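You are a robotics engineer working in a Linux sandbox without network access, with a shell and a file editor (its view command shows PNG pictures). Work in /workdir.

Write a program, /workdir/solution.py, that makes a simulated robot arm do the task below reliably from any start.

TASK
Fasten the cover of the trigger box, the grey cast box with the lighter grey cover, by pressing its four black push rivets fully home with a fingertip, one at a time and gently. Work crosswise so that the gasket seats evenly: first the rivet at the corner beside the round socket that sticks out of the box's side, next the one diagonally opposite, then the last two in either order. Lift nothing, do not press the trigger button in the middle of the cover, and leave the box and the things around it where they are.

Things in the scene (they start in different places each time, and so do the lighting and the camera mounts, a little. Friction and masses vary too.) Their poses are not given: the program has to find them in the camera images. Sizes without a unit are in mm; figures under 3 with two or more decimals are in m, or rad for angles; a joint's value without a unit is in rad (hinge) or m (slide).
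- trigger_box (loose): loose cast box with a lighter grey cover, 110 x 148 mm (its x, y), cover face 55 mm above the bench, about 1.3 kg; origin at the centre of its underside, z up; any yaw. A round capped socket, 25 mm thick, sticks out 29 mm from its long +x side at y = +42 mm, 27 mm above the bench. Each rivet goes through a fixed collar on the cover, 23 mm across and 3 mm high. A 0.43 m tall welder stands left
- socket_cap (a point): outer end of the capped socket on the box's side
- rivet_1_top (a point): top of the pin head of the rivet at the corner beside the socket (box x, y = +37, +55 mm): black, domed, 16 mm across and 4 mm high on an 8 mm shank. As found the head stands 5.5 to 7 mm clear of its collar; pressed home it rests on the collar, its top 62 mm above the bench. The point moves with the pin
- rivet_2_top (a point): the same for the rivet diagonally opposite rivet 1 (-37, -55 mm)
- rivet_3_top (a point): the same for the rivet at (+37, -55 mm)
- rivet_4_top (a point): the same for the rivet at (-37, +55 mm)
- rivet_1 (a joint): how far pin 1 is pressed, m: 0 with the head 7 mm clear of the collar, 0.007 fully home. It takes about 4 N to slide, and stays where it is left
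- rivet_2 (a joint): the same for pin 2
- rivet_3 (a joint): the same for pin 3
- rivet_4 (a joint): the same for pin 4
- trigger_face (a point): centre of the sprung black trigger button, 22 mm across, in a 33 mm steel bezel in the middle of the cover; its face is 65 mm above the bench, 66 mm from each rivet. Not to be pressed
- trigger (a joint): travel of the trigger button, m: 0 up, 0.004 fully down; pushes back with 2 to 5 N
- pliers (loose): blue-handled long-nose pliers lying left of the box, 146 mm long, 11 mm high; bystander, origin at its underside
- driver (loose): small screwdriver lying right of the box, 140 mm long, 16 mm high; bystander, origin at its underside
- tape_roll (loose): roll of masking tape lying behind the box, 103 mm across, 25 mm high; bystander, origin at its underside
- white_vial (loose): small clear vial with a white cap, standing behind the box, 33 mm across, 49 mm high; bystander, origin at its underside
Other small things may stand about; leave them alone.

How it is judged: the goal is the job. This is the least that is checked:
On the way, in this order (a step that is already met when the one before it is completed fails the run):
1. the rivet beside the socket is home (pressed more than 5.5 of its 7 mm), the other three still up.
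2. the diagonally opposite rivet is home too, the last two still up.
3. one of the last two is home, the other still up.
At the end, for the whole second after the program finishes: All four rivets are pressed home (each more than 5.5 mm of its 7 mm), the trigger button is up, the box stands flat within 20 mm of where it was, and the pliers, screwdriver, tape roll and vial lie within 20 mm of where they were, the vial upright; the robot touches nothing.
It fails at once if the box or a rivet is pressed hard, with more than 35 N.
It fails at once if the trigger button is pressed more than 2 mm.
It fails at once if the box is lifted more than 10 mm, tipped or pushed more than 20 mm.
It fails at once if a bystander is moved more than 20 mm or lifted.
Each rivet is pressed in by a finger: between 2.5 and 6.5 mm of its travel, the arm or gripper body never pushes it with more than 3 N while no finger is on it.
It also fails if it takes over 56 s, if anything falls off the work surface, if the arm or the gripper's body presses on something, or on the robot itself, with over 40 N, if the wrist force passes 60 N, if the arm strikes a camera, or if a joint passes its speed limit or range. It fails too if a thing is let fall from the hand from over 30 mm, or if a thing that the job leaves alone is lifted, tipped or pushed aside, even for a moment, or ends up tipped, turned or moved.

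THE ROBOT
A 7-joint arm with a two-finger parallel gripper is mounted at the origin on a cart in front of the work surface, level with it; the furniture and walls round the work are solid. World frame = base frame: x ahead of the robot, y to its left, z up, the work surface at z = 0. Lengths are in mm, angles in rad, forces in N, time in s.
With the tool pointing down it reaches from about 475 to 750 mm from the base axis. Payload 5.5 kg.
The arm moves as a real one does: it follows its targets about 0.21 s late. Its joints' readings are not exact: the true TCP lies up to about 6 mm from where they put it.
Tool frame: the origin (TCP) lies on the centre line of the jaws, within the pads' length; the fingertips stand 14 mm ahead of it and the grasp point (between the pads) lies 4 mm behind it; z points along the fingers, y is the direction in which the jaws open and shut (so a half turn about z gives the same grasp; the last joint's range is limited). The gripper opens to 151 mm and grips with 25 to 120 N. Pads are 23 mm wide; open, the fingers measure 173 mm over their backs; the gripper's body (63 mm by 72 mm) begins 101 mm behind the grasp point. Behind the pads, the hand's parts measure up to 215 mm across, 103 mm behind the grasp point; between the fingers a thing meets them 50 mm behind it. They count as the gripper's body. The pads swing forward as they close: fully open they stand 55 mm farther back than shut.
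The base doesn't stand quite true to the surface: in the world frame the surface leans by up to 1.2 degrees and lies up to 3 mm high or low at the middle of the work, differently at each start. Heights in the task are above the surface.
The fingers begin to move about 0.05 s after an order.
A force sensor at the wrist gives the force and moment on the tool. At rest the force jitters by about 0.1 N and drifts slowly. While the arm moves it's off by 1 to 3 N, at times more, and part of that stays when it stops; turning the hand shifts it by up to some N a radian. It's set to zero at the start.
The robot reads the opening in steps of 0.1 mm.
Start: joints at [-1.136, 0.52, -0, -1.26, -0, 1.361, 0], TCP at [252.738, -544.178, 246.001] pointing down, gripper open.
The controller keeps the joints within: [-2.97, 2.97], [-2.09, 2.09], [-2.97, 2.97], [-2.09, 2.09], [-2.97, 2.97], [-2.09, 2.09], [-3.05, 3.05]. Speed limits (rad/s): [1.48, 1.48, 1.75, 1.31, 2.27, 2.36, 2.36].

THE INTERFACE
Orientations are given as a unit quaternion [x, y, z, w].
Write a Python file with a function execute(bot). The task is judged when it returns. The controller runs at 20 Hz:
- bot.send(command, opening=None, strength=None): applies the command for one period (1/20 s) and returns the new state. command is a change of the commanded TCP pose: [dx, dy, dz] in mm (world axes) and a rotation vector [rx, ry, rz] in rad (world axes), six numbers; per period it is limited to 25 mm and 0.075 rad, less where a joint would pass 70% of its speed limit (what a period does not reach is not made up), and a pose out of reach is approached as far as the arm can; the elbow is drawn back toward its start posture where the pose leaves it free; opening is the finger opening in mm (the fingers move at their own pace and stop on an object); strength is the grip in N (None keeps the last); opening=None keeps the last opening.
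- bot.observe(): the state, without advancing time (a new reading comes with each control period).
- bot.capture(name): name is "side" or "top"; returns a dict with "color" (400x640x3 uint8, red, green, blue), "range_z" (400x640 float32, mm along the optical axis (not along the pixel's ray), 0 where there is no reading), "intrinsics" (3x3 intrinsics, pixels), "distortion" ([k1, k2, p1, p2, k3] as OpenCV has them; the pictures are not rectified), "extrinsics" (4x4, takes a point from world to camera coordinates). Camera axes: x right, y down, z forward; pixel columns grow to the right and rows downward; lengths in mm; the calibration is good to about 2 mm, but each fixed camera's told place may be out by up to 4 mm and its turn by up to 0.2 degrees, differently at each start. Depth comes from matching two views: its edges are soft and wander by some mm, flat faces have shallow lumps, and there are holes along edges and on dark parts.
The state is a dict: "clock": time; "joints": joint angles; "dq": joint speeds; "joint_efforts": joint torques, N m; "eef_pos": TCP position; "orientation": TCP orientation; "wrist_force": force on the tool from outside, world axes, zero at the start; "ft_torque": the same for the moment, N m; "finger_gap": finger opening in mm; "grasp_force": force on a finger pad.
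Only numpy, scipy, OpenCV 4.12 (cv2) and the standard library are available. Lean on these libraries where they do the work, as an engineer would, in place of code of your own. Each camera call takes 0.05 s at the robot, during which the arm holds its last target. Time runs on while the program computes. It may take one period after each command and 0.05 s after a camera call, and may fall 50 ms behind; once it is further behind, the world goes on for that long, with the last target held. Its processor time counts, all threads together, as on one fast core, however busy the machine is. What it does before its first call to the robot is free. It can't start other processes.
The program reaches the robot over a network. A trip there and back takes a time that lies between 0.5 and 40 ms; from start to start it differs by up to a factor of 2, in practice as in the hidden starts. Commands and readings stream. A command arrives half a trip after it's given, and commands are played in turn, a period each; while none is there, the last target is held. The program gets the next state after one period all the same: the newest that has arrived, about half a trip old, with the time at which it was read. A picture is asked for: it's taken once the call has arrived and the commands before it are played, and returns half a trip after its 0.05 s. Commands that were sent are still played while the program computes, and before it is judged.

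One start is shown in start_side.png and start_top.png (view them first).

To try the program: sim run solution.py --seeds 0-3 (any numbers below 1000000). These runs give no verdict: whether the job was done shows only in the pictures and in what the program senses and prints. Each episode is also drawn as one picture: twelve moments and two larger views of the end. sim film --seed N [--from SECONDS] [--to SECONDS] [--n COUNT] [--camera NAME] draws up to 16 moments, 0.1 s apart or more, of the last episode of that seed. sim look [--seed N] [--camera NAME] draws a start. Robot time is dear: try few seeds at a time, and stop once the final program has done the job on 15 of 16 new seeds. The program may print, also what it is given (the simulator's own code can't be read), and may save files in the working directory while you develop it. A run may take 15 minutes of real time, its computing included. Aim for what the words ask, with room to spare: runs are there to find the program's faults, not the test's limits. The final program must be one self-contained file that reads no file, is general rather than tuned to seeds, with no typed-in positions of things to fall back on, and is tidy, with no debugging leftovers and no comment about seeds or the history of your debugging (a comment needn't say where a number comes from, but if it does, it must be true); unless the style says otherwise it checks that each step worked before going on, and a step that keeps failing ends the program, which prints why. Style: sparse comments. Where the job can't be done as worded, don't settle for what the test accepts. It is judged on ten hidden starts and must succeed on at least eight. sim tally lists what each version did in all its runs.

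View /workdir/start_side.png

View /workdir/start_top.png

```bash
cd /workdir; ls -la; sim --help; sim run --help; sim look --help; sim film --help; python3 -c "import matplotlib; print(1)"
```

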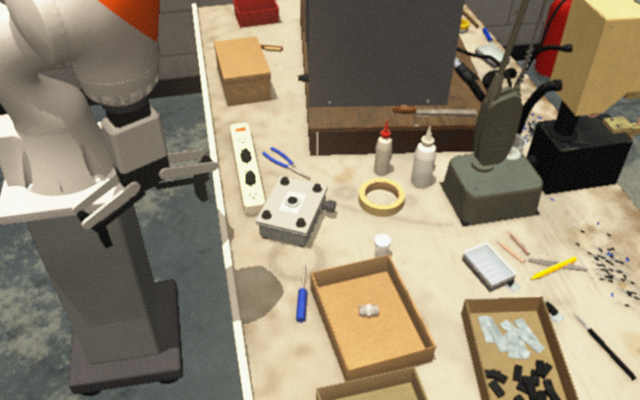

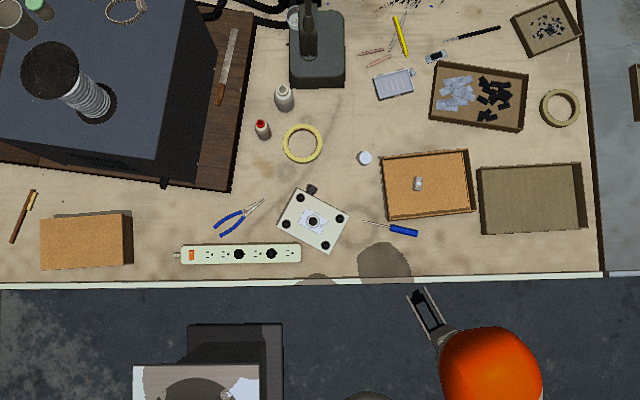

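```text
total 908
drwxr-xr-x  3 agent agent   4096 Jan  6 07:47 .
drwxr-xr-x 23 root  root    4096 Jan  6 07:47 ..
drwxr-xr-x  2 agent agent   4096 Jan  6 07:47 pics
-rw-r--r--  1 agent agent 447872 Jan  1  1970 start_side.png
-rw-r--r--  1 agent agent 463062 Jan  1  1970 start_top.png
usage: sim [-h] {run,look,film,tally} ...

positional arguments:
  {run,look,film,tally}

options:
  -h, --help            show this help message and exit
usage: sim run [-h] [--seeds SEEDS] [--film] program

positional arguments:
  program

options:
  -h, --help     show this help message and exit
  --seeds SEEDS
  --film
usage: sim look [-h] [--seed SEED] [--camera CAMERA]

options:
  -h, --help       show this help message and exit
  --seed SEED
  --camera CAMERA
usage: sim film [-h] [--seed SEED] [--from START] [--to STOP] [--n N]
                [--camera CAMERA]

options:
  -h, --help       show this help message and exit
  --seed SEED
  --from START
  --to STOP
  --n N
  --camera CAMERA
Traceback (most recent call last):
  File "<string>", line 1, in <module>
    import matplotlib; print(1)
    ^^^^^^^^^^^^^^^^^
ModuleNotFoundError: No module named 'matplotlib'
```

```bash
cd /workdir; mkdir -p d; cat > cap.py <<'E'
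import numpy as np, pickle, time
def execute(bot):
    s=bot.observe(); print(s)
    out={'s':s}
    for n in ('top','side'):
        out[n]=[bot.capture(n) for _ in range(4)]
    pickle.dump(out,open('d/cap_%d.pkl'%(time.time()*1000),'wb'))
E
sim run cap.py --seeds 0-5; ls d pics
```

```text
seed 0: ran (1.72 s)
  peaks (forces smoothed over 0.04 s; joint_speed as a share of its limit): {'wrist_N': 0.03, 'joint_speed': 0.0}
  printed:
    {'clock': 0.0, 'joints': array([-1.13601754e+00,  5.20190388e-01,  3.35878728e-05, -1.26019314e+00,
           -4.71495323e-09,  1.36115459e+00,  3.31974968e-05]), 'dq': array([-0.00168591, -0.00043011, -0.00089982,  0.00020918,  0.00058976,
            0.00228492,  0.00025733]), 'joint_efforts': array([-2.47817022e-01, -5.72105764e+01, -5.21030380e-01,  2.74018776e+01,
           -7.08579997e-01, -3.05903178e-02,  1.36039896e-02]), 'eef_pos': array([ 252.75497641, -544.19458442,  246.00985581]), 'orientation': array([ 8.42972748e-01, -5.37956267e-01,  2.74741775e-05,  7.63246343e-06]), 'wrist_force': array([0., 0., 0.]), 'ft_torque': array([-0.00215246, -0.00139229, -0.00323764]), 'grasp_force': 0.0, 'finger_gap': 150.749}
seed 1: ran (1.74 s)
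  peaks (forces smoothed over 0.04 s; joint_speed as a share of its limit): {'wrist_N': 0.02, 'joint_speed': 0.0}
  printed:
    {'clock': 0.0, 'joints': array([-1.13599620e+00,  5.20209996e-01,  3.86199860e-06, -1.26021420e+00,
            5.88323041e-06,  1.36121082e+00, -8.96609209e-06]), 'dq': array([-0.00135837, -0.00024759,  0.00174934,  0.00122691,  0.00108008,
            0.00130283,  0.00067968]), 'joint_efforts': array([ 9.01117854e-01, -5.73726814e+01,  5.00268742e-02,  2.73771005e+01,
           -6.19009756e-01, -8.70559987e-03,  1.35748269e-02]), 'eef_pos': array([ 252.7385432 , -544.1641441 ,  245.98985358]), 'orientation': array([ 8.42982561e-01, -5.37940890e-01, -1.57889151e-05, -1.46275133e-05]), 'wrist_force': array([0., 0., 0.]), 'ft_torque': array([ 0.00319493, -0.00730986,  0.0021627 ]), 'grasp_force': 0.0, 'finger_gap': 150.749}
seed 2: ran (1.73 s)
  peaks (forces smoothed over 0.04 s; joint_speed as a share of its limit): {'wrist_N': 0.03, 'joint_speed': 0.0}
  printed:
    {'clock': 0.0, 'joints': array([-1.13596757e+00,  5.20210797e-01,  1.78460712e-05, -1.26019495e+00,
           -1.72854195e-05,  1.36122792e+00,  5.27199776e-06]), 'dq': array([ 1.12068213e-03,  2.60338543e-04,  9.21889555e-04, -1.98245214e-03,
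            1.08584096e-03,  8.96573444e-05,  2.81247445e-04]), 'joint_efforts': array([-5.17405567e-01, -5.71707923e+01, -6.69318686e-01,  2.74081313e+01,
           -7.22636734e-01, -3.25941797e-02, -2.47361174e-03]), 'eef_pos': array([ 252.75431111, -544.15941735,  245.99690081]), 'orientation': array([ 8.42990991e-01, -5.37927679e-01, -1.94513321e-05, -7.64548248e-06]), 'wrist_force': array([0., 0., 0.]), 'ft_torque': array([ 0.00080463,  0.00419782, -0.00228629]), 'grasp_force': 0.0, 'finger_gap': 150.749}
seed 3: ran (1.72 s)
  peaks (forces smoothed over 0.04 s; joint_speed as a share of its limit): {'wrist_N': 0.03, 'joint_speed': 0.0}
  printed:
    {'clock': 0.0, 'joints': array([-1.13598822e+00,  5.20206814e-01, -3.75324476e-06, -1.26019751e+00,
            3.46037918e-05,  1.36119974e+00,  1.19904677e-05]), 'dq': array([ 3.81674268e-05,  1.11890014e-03, -2.26231857e-04, -8.45063844e-04,
            1.33431595e-04, -1.70420754e-03, -8.47887617e-05]), 'joint_efforts': array([-1.15458589e+00, -5.77857560e+01, -9.93827574e-01,  2.72532268e+01,
           -7.63612041e-01,  3.16221583e-02,  1.64640691e-02]), 'eef_pos': array([ 252.75432492, -544.17084731,  245.99829232]), 'orientation': array([ 8.42975684e-01, -5.37951667e-01,  3.79511399e-06, -1.65470398e-05]), 'wrist_force': array([0., 0., 0.]), 'ft_torque': array([-0.00212637, -0.00295603, -0.00452029]), 'grasp_force': 0.0, 'finger_gap': 150.749}
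seed 4: ran (1.74 s)
  peaks (forces smoothed over 0.04 s; joint_speed as a share of its limit): {'wrist_N': 0.03, 'joint_speed': 0.0}
  printed:
    {'clock': 0.0, 'joints': array([-1.13599130e+00,  5.20210955e-01,  1.17821548e-05, -1.26018032e+00,
            1.03939863e-05,  1.36119839e+00, -3.41231910e-05]), 'dq': array([-3.32275996e-04, -9.12253818e-04, -8.44405319e-04,  5.34412945e-05,
            5.92389880e-04, -7.37225642e-04, -5.08100203e-05]), 'joint_efforts': array([ 7.12580520e-01, -5.75879981e+01, -6.80810502e-02,  2.73236401e+01,
           -6.47582422e-01,  2.21435877e-02, -6.05128103e-03]), 'eef_pos': array([ 252.75578661, -544.17929952,  246.00253072]), 'orientation': array([ 8.42992241e-01, -5.37925721e-01,  5.56815800e-06, -5.95045781e-06]), 'wrist_force': array([0., 0., 0.]), 'ft_torque': array([ 0.00839607, -0.00603041,  0.00901641]), 'grasp_force': 0.0, 'finger_gap': 150.749}
seed 5: ran (1.74 s)
  peaks (forces smoothed over 0.04 s; joint_speed as a share of its limit): {'wrist_N': 0.03, 'joint_speed': 0.0}
  printed:
    {'clock': 0.0, 'joints': array([-1.13598671e+00,  5.20188306e-01,  6.22053102e-06, -1.26022997e+00,
            1.45125066e-05,  1.36117145e+00, -4.07713164e-05]), 'dq': array([-6.87025695e-04, -1.37092696e-03,  4.13483734e-04, -6.45539015e-05,
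            5.90338848e-04, -2.29629888e-03, -7.95957226e-04]), 'joint_efforts': array([-3.84195325e-01, -5.69794369e+01, -5.89769645e-01,  2.74311217e+01,
           -7.24892979e-01, -5.45107665e-02,  1.98222264e-02]), 'eef_pos': array([ 252.75237979, -544.16927684,  245.99669616]), 'orientation': array([ 8.42993734e-01, -5.37923382e-01,  5.88247876e-06, -6.49941522e-06]), 'wrist_force': array([0., 0., 0.]), 'ft_torque': array([-0.00070956,  0.00189928,  0.00304456]), 'grasp_force': 0.0, 'finger_gap': 150.749}
6 run
d:
cap_1799221712323.pkl
cap_1799221712346.pkl
cap_1799221712495.pkl
cap_1799221712643.pkl
cap_1799221718736.pkl
cap_1799221718792.pkl

pics:
```

```bash
cd /workdir; cat > v.py <<'E'
import numpy as np,pickle,glob,cv2
np.set_printoptions(suppress=True,precision=4)
rows=[]
for f in sorted(glob.glob('d/cap*')):
    o=pickle.load(open(f,'rb'))
    r=[]
    for n in ('top','side'):
        c=o[n][0]; E=c['extrinsics']
        print(n,c['intrinsics'].ravel(),c['distortion'],-E[:3,:3].T@E[:3,3],E[2,:3])
        X,Y=np.meshgrid(np.arange(450,750,.75),np.arange(-150,150,.75),indexing='ij')
        P=np.stack([X,Y,0*X+58],-1)[::-1,::-1].reshape(-1,3)
        uv=cv2.projectPoints(P,cv2.Rodrigues(E[:3,:3])[0],E[:3,3],c['intrinsics'],np.array(c['distortion']))[0].reshape(400,400,2).astype('f4')
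        col=np.mean([k['color'] for k in o[n]],0).astype('u1')
        r.append(cv2.remap(col,uv,None,cv2.INTER_CUBIC)[...,::-1])
        v,u=np.mgrid[:400,:640]
        xy=cv2.undistortPoints(np.stack([u,v],-1).reshape(-1,1,2).astype('f8'),c['intrinsics'],np.array(c['distortion'])).reshape(400,640,2)
        z=c['range_z']; W=(np.dstack([xy*z[...,None],z])-E[:3,3])@E[:3,:3]
        h=np.where(z>0,W[...,2],-100).astype('f4')
        hh=cv2.remap(h,uv,None,cv2.INTER_NEAREST)
        im=cv2.applyColorMap(np.clip((hh+10)*3,0,255).astype('u1'),cv2.COLORMAP_TURBO); im[hh==-100]=0
        r.append(im)
    rows.append(np.hstack(r))
cv2.imwrite('a.png',np.vstack(rows[:3]));cv2.imwrite('b.png',np.vstack(rows[3:]))
E
python3 v.py
```

View /workdir/a.png

View /workdir/b.png

```text
top [548.8179   0.     313.206    0.     548.8179 188.7365   0.       0.
   1.    ] [-0.0631  0.      0.      0.      0.    ] [ 378.5591 -298.7472 1387.2414] [ 0.1319  0.0094 -0.9912]
side [620.3982   0.     322.3686   0.     620.3982 190.3854   0.       0.
   1.    ] [-0.1175  0.      0.      0.      0.    ] [  295.5585 -1244.9335   956.452 ] [ 0.2029  0.7149 -0.6692]
top [548.8179   0.     313.206    0.     548.8179 188.7365   0.       0.
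   1.    ] [-0.0631  0.      0.      0.      0.    ] [ 404.3854 -287.5038 1376.8187] [ 0.129   0.0094 -0.9916]
side [620.3982   0.     322.3686   0.     620.3982 190.3854   0.       0.
   1.    ] [-0.1175  0.      0.      0.      0.    ] [  315.3404 -1245.5624   947.5978] [ 0.1843  0.7216 -0.6673]
top [548.8179   0.     313.206    0.     548.8179 188.7365   0.       0.
   1.    ] [-0.0631  0.      0.      0.      0.    ] [ 428.8836 -282.1206 1373.3666] [ 0.0882 -0.0091 -0.9961]
side [620.3982   0.     322.3686   0.     620.3982 190.3854   0.       0.
   1.    ] [-0.1175  0.      0.      0.      0.    ] [  348.7893 -1228.6806   982.9669] [ 0.158   0.6954 -0.7011]
top [548.8179   0.     313.206    0.     548.8179 188.7365   0.       0.
   1.    ] [-0.0631  0.      0.      0.      0.    ] [ 385.7606 -309.5778 1396.3652] [ 0.1281  0.016  -0.9916]
side [620.3982   0.     322.3686   0.     620.3982 190.3854   0.       0.
   1.    ] [-0.1175  0.      0.      0.      0.    ] [  333.6639 -1249.4411   958.4724] [ 0.1807  0.7313 -0.6576]
top [548.8179   0.     313.206    0.     548.8179 188.7365   0.       0.
   1.    ] [-0.0631  0.      0.      0.      0.    ] [ 382.2516 -308.597  1397.0684] [ 0.1361  0.0131 -0.9906]
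side [620.3982   0.     322.3686   0.     620.3982 190.3854   0.       0.
   1.    ] [-0.1175  0.      0.      0.      0.    ] [  344.9446 -1256.1558   945.8798] [ 0.1581  0.736  -0.6583]
top [548.8179   0.     313.206    0.     548.8179 188.7365   0.       0.
   1.    ] [-0.0631  0.      0.      0.      0.    ] [ 424.0411 -280.2905 1373.2439] [ 0.1195 -0.0125 -0.9928]
side [620.3982   0.     322.3686   0.     620.3982 190.3854   0.       0.
   1.    ] [-0.1175  0.      0.      0.      0.    ] [  333.2166 -1224.325    987.9375] [ 0.1831  0.7017 -0.6885]
```

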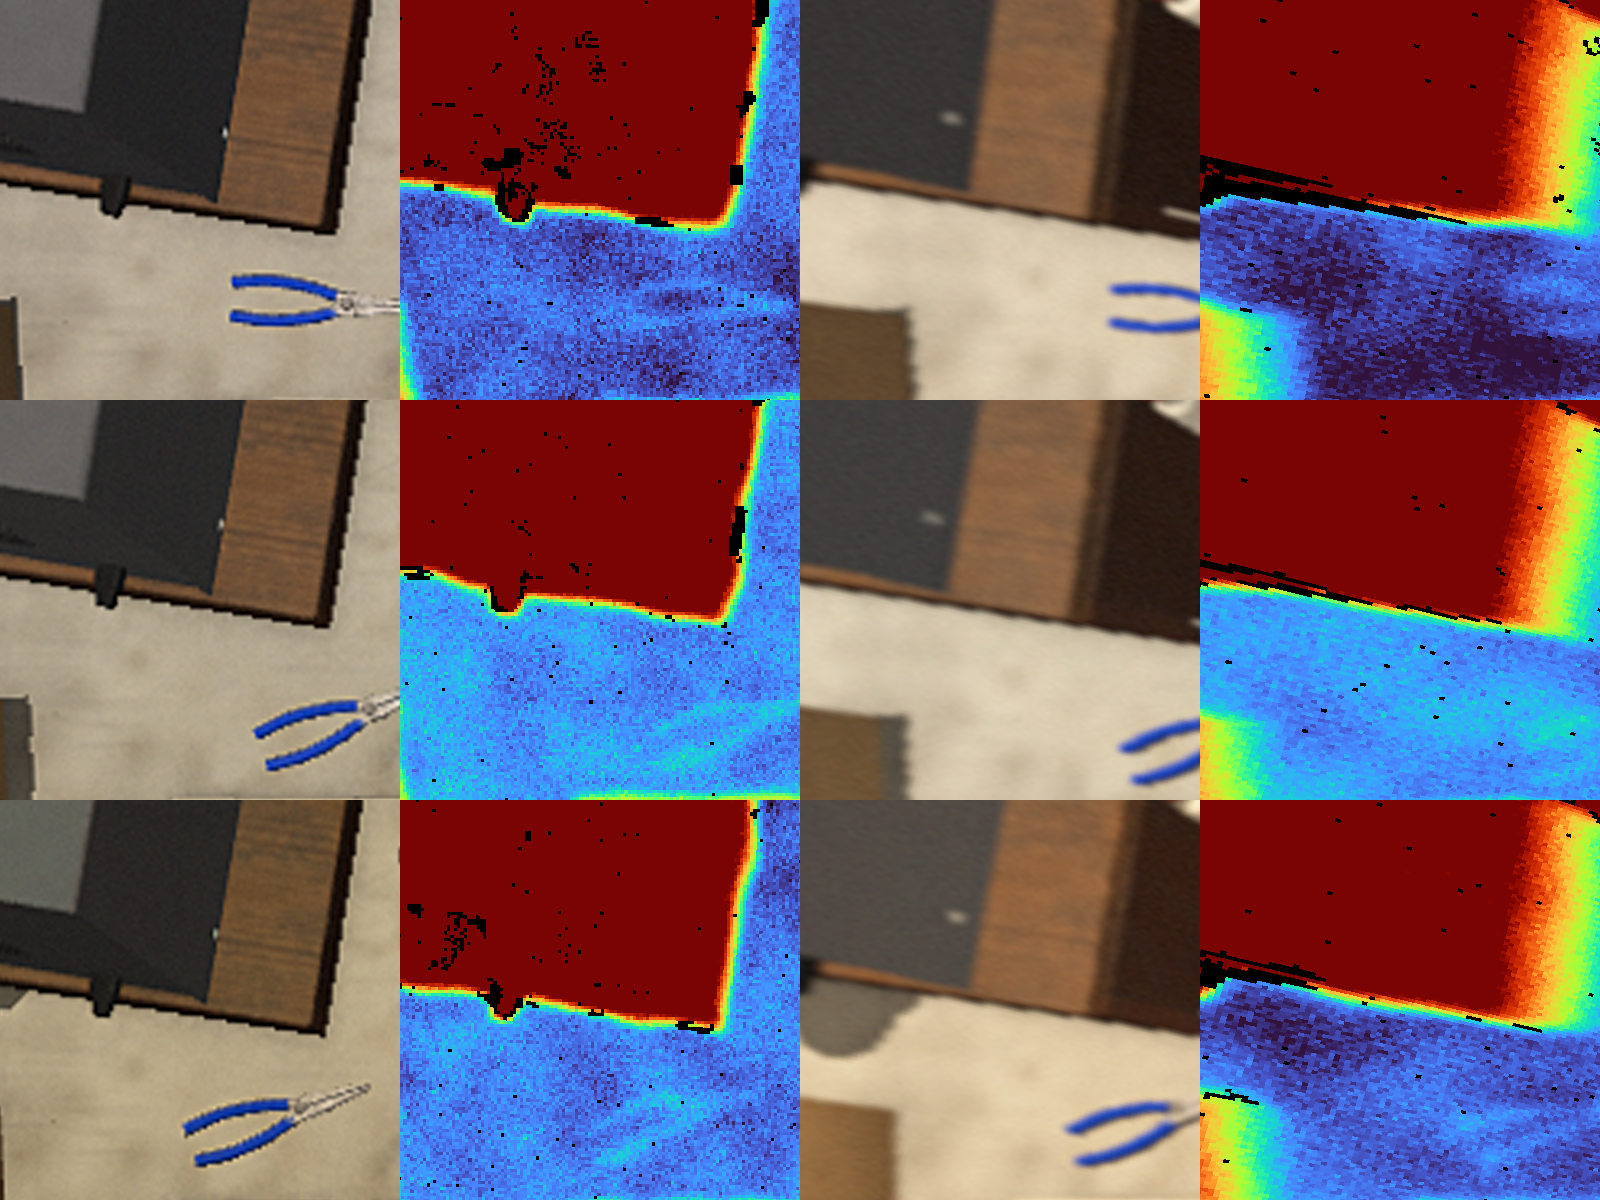

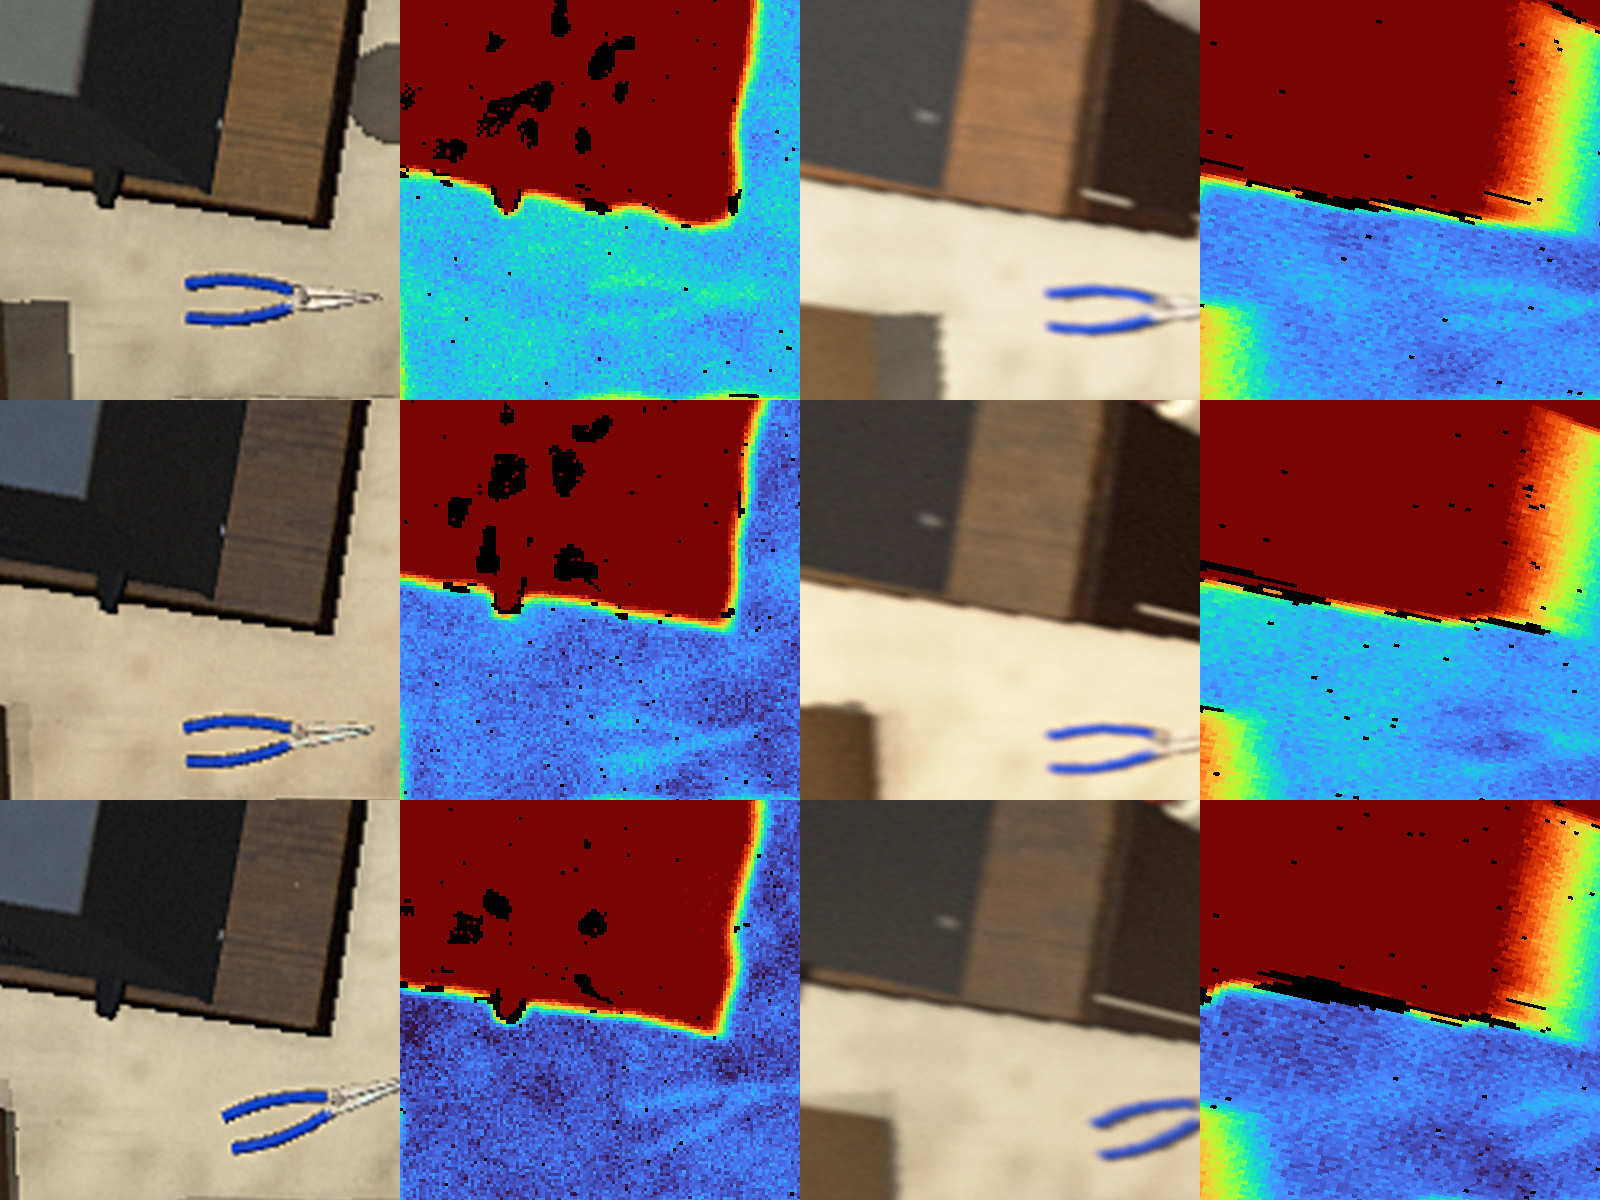

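```bash
cd /workdir; sed -i 's/np.arange(450,750,.75),np.arange(-150,150,.75)/np.arange(370,670,.75),np.arange(-430,-130,.75)/' v.py; python3 v.py >/dev/null
```

View /workdir/a.png

View /workdir/b.png

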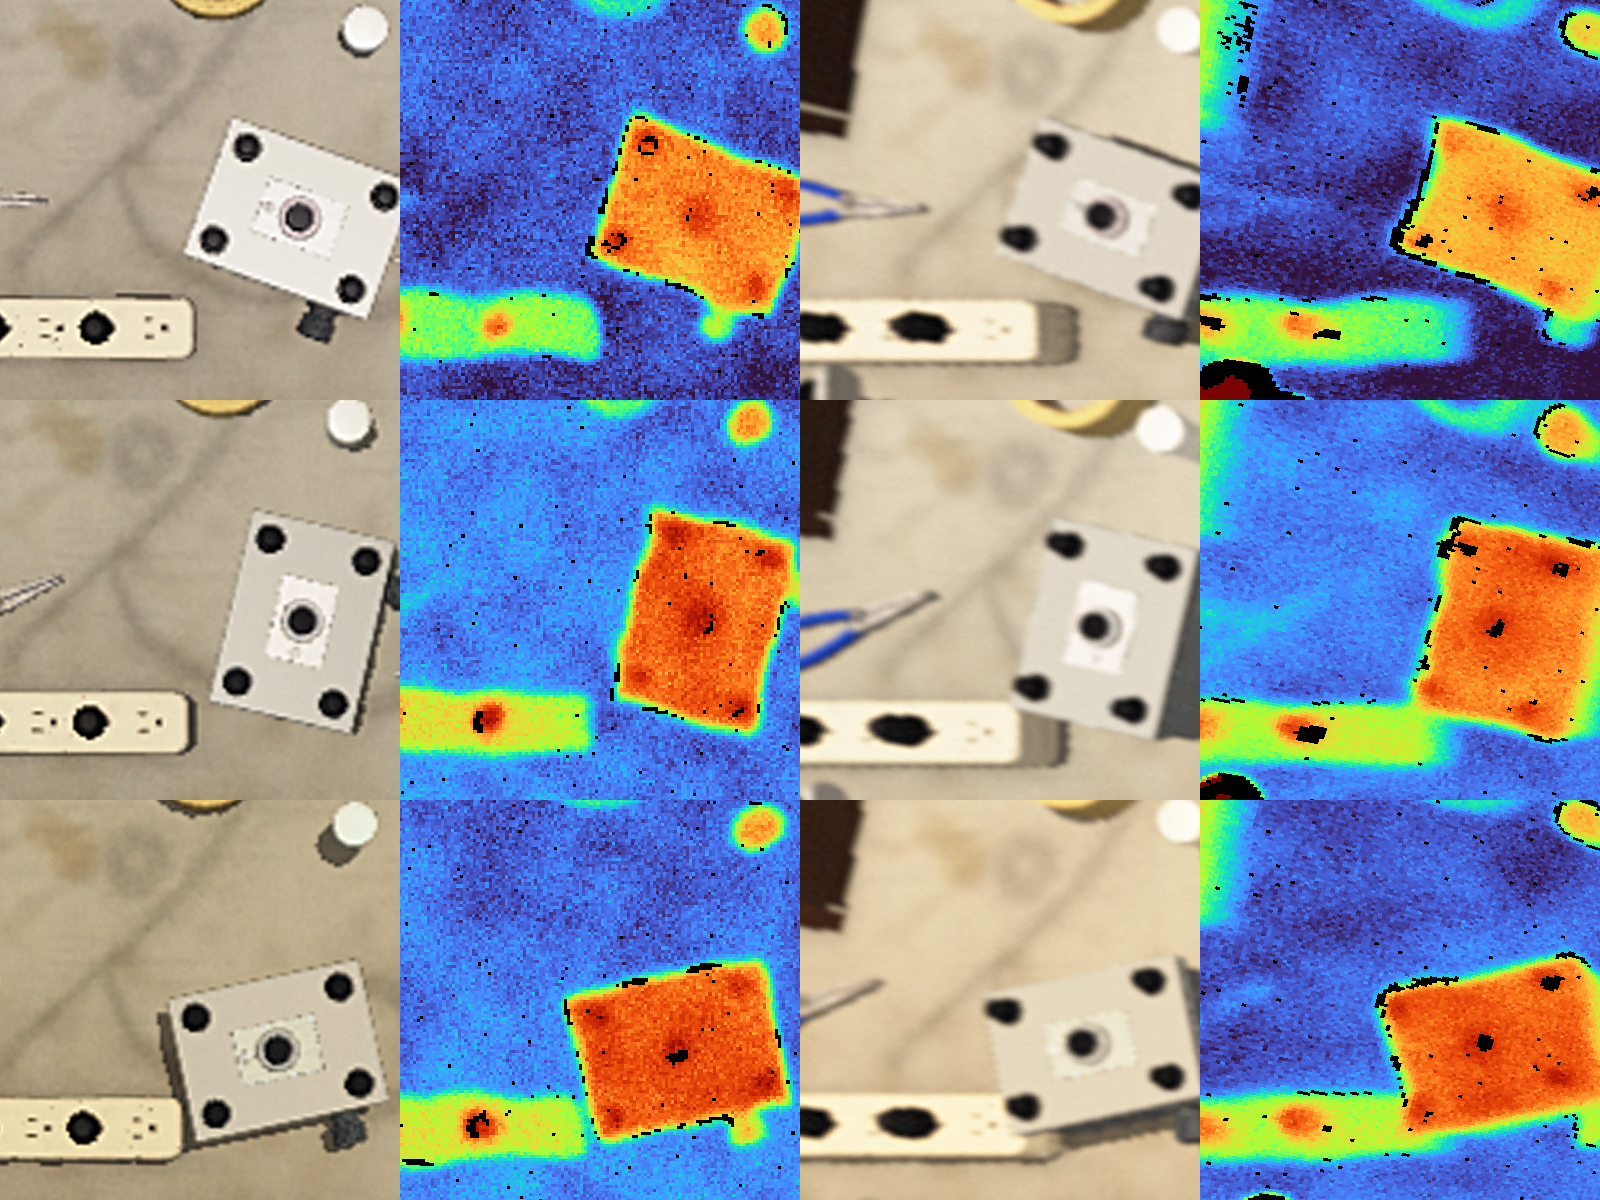

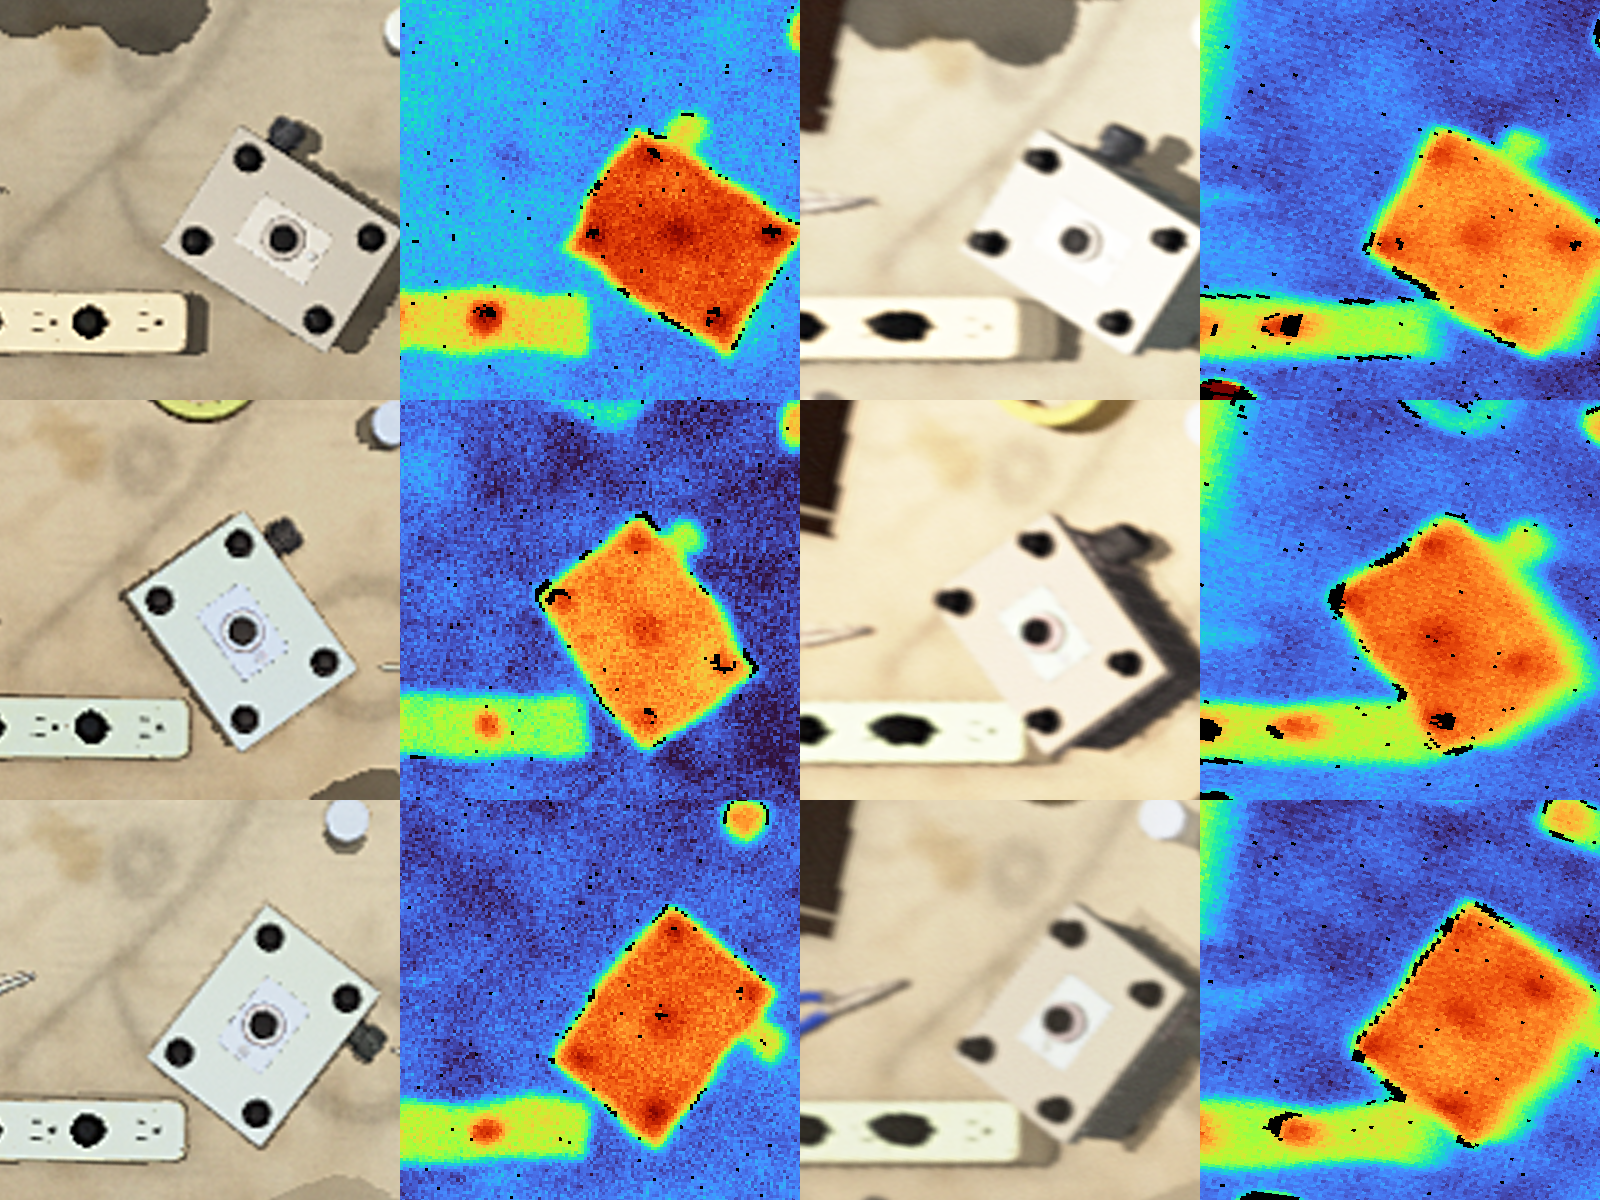

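```bash
cd /workdir; cat > vis.py <<'E'
"""Press the four push rivets of the trigger box home, crosswise, with the shut fingertips."""
import itertools

import cv2
import numpy as np
from scipy import ndimage, optimize
from scipy.spatial.transform import Rotation

# Box frame, mm. The rivets are in pressing order.
RIVETS = np.array([[37.0, 55.0], [-37.0, -55.0], [37.0, -55.0], [-37.0, 55.0]])
COVER_Z, HOME_Z, UP_Z, TRIGGER_Z = 55.0, 62.0, 69.0, 65.0
DISC_Z = 61.5  # height at which a raised head and its collar appear as one dark disc
DISCS = np.vstack([np.c_[RIVETS, np.full(4, DISC_Z)], [0.0, 0.0, TRIGGER_Z - 1.0]])


class Failure(Exception):
    pass


class View:
    """The mean of a few pictures from one camera."""

    def __init__(self, shots):
        self.grey = np.mean([s["color"] for s in shots], axis=(0, 3), dtype=np.float32)
        depth = np.array([s["range_z"] for s in shots])
        self.depth = depth.sum(0) / np.maximum((depth > 0).sum(0), 1)
        self.k = np.array(shots[0]["intrinsics"], float)
        self.dist = np.array(shots[0]["distortion"], float)
        pose = np.array(shots[0]["extrinsics"], float)
        self.rot, self.shift = pose[:3, :3], pose[:3, 3]
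        self.eye = -self.rot.T @ self.shift

    def project(self, points):
        points = np.ascontiguousarray(points, float).reshape(-1, 3)
        return cv2.projectPoints(points, cv2.Rodrigues(self.rot)[0], self.shift, self.k, self.dist)[0][:, 0]

    def rays(self, pixels):
        xy = cv2.undistortPoints(np.array(pixels, float).reshape(-1, 1, 2), self.k, self.dist)[:, 0]
        return np.c_[xy, np.ones(len(xy))] @ self.rot

    def on_level(self, pixels, z):
        rays = self.rays(pixels)
        return self.eye + rays * ((z - self.eye[2]) / rays[:, 2])[:, None]

    def height_at(self, points):
        """Median measured height along the lines of sight to the points; nan without readings."""
        pixels = np.rint(self.project(points))
        depth = ndimage.map_coordinates(self.depth, pixels.T[::-1], order=0)
        heights = (self.eye[2] + self.rays(pixels)[:, 2] * depth)[depth > 0]
        return np.median(heights) if len(heights) else np.nan

    def dark_discs(self):
        """Pixel centres of rivet-sized dark spots on a lighter ground."""
        size = self.k[0, 0] * 23.0 / self.depth[self.depth > 0].mean()
        kernel = cv2.getStructuringElement(cv2.MORPH_ELLIPSE, (2 * int(size) + 1,) * 2)
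        ground = cv2.morphologyEx(cv2.GaussianBlur(self.grey, (0, 0), 0.7), cv2.MORPH_CLOSE, kernel)
        dark = 1.0 - self.grey / np.maximum(ground, 1.0)
        core = cv2.morphologyEx((dark > 0.5).astype(np.uint8), cv2.MORPH_OPEN, np.ones((3, 3), np.uint8))
        count, labels, stats, _ = cv2.connectedComponentsWithStats(core)
        centres = []
        for i in range(1, count):
            x, y, w, h, area = stats[i]
            if 0.25 * size**2 < area < 2.0 * size**2 and max(w, h) < 1.7 * min(w, h) and min(x, y) >= 2:
                window = np.s_[y - 2:y + h + 2, x - 2:x + w + 2]
                weight = np.clip(dark[window] - 0.3, 0, 0.4) * ndimage.binary_dilation(labels[window] == i)
                row, col = ndimage.center_of_mass(weight)
                centres.append((x - 2 + col, y - 2 + row))
        return np.array(centres).reshape(-1, 2)


def to_world(box, points):
    """Box-frame points in the world, for box = (x, y, z, yaw)."""
    return Rotation.from_euler("z", box[3]).apply(points) + box[:3]


def block(xs, ys, z):
    return np.array(list(itertools.product(xs, ys, [z])), float)


def match_pattern(top):
    """Box pose, up to a half turn, from the pattern of four rivets round the trigger."""
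    pixels = top.dark_discs()
    if len(pixels) < len(DISCS):
        raise Failure("the rivets are not visible from above")
    spots = top.on_level(pixels, DISC_Z)[:, :2]
    gaps = np.linalg.norm(spots[:, None] - spots, axis=2)
    cover = block(np.linspace(-40, 40, 5), (-35, 35), COVER_Z)
    matches = []
    for centre, corner in np.argwhere(abs(gaps - np.hypot(*RIVETS[0])) < 5.0):
        dx, dy = spots[corner] - spots[centre]
        box = np.r_[spots[centre], 0.0, np.arctan2(dy, dx) - np.arctan2(*RIVETS[0, ::-1])]
        misses = np.linalg.norm(to_world(box, DISCS)[:, None, :2] - spots, axis=2)
        if misses.min(1).max() < 6.0 and abs(top.height_at(to_world(box, cover)) - COVER_Z) < 25.0:
            matches.append((misses.min(1).sum(), box))
    if not matches:
        raise Failure("no rivet pattern found in the top view")
    return min(matches, key=lambda match: match[0])[1]


def socket_score(box, views):
    """How far the place where this pose puts the socket stands above the bench, mm."""
    socket = to_world(box, block(np.arange(66, 81, 2), np.arange(36, 49, 2), 38.0))
    cover = to_world(box, block(np.linspace(-40, 40, 5), (-35, 35), COVER_Z))
    return views[0].height_at(socket) - views[0].height_at(cover) + COVER_Z
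E
cat > t.py <<'E'
from vis import *
import pickle,glob,time
np.set_printoptions(suppress=True,precision=2)
for f in sorted(glob.glob('d/cap*')):
    o=pickle.load(open(f,'rb'))
    t=time.time()
    top,side=View(o['top']),View(o['side'])
    b=match_pattern(top)
    print(b,socket_score(b,[top]),socket_score(b+[0,0,0,np.pi],[top]),time.time()-t)
    for v in top,side:
        px=v.dark_discs(); pr=v.project(to_world(b,DISCS))
        m=px[np.linalg.norm(pr[:,None]-px,axis=2).argmin(1)]
        print('  ',(v.on_level(m,DISCS[:,2])-to_world(b,DISCS))[:,:2].T.ravel(), v.height_at(to_world(b,block(np.linspace(-40, 40, 5), (-35, 35), COVER_Z))))
E
python3 t.py
```

```text
[ 506.03 -354.96    0.     -0.34] 2.230300459372529 33.69347315954201 0.047019004821777344
   [-0.74 -0.66 -1.3  -0.08 -0.24 -0.56  1.31  0.66  0.11  0.11] 52.582755028194356
   [ 0.04 -0.32 -1.22  0.97 -0.01 -7.51 -7.51 -7.29 -8.02 -7.1 ] 47.703458662342484
[ 503.77 -357.03    0.     -1.8 ] 33.95019878504536 0.8511165757690833 0.04221773147583008
   [-0.73 -0.52 -0.52 -0.99 -0.19  0.79  0.27  0.37  0.52  0.13] 56.35342642082651
   [-5.57 -5.27 -5.09 -5.67 -5.51 -1.07 -0.35 -0.82 -0.02 -0.5 ] 55.429643336121956
[ 481.76 -338.75    0.      0.22] -2.6924586155373618 31.711885511489072 0.0402071475982666
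   [-0.05 -0.73 -0.85  0.17 -0.1  -0.12  0.86  0.18  0.52  0.11] 59.62313003557415
   [  4.63   3.79   3.45   5.07   4.38 -10.31  -9.14 -11.04  -9.02  -9.21] 56.669245892098786
[ 490.09 -343.02    0.     -3.72] -1.8094930155142492 34.99339884392384 0.040177106857299805
   [ 0.15 -0.81 -0.7  -0.25 -0.2   0.06  0.29 -0.78  0.75  0.06] 61.02982752348578
   [-2.01 -2.7  -2.49 -2.07 -2.23 -2.31  0.63  0.48 -1.83  0.11] 52.147210066600735
[ 495.88 -312.29    0.     -4.1 ] 7.293000778962778 35.10768034816465 0.04058051109313965
   [ 0.05 -0.97 -0.88  0.11 -0.21  0.    0.82  0.19  0.69  0.01] 51.87686740242816
   [-1.28 -1.42 -1.8  -0.82 -1.31 -3.36 -1.52 -0.74 -4.04 -1.95] 55.209181126089675
[ 500.65 -327.91    0.      0.91] -2.8020440747080784 37.49894392881038 0.039038658142089844
   [-0.03 -1.12 -0.89 -0.19 -0.15  0.1   0.48 -0.39  0.65  0.09] 57.279893819326276
   [ 2.33  2.    2.02  2.34  2.29 -2.52 -3.22 -3.26 -2.14 -2.4 ] 54.770502705767115
```

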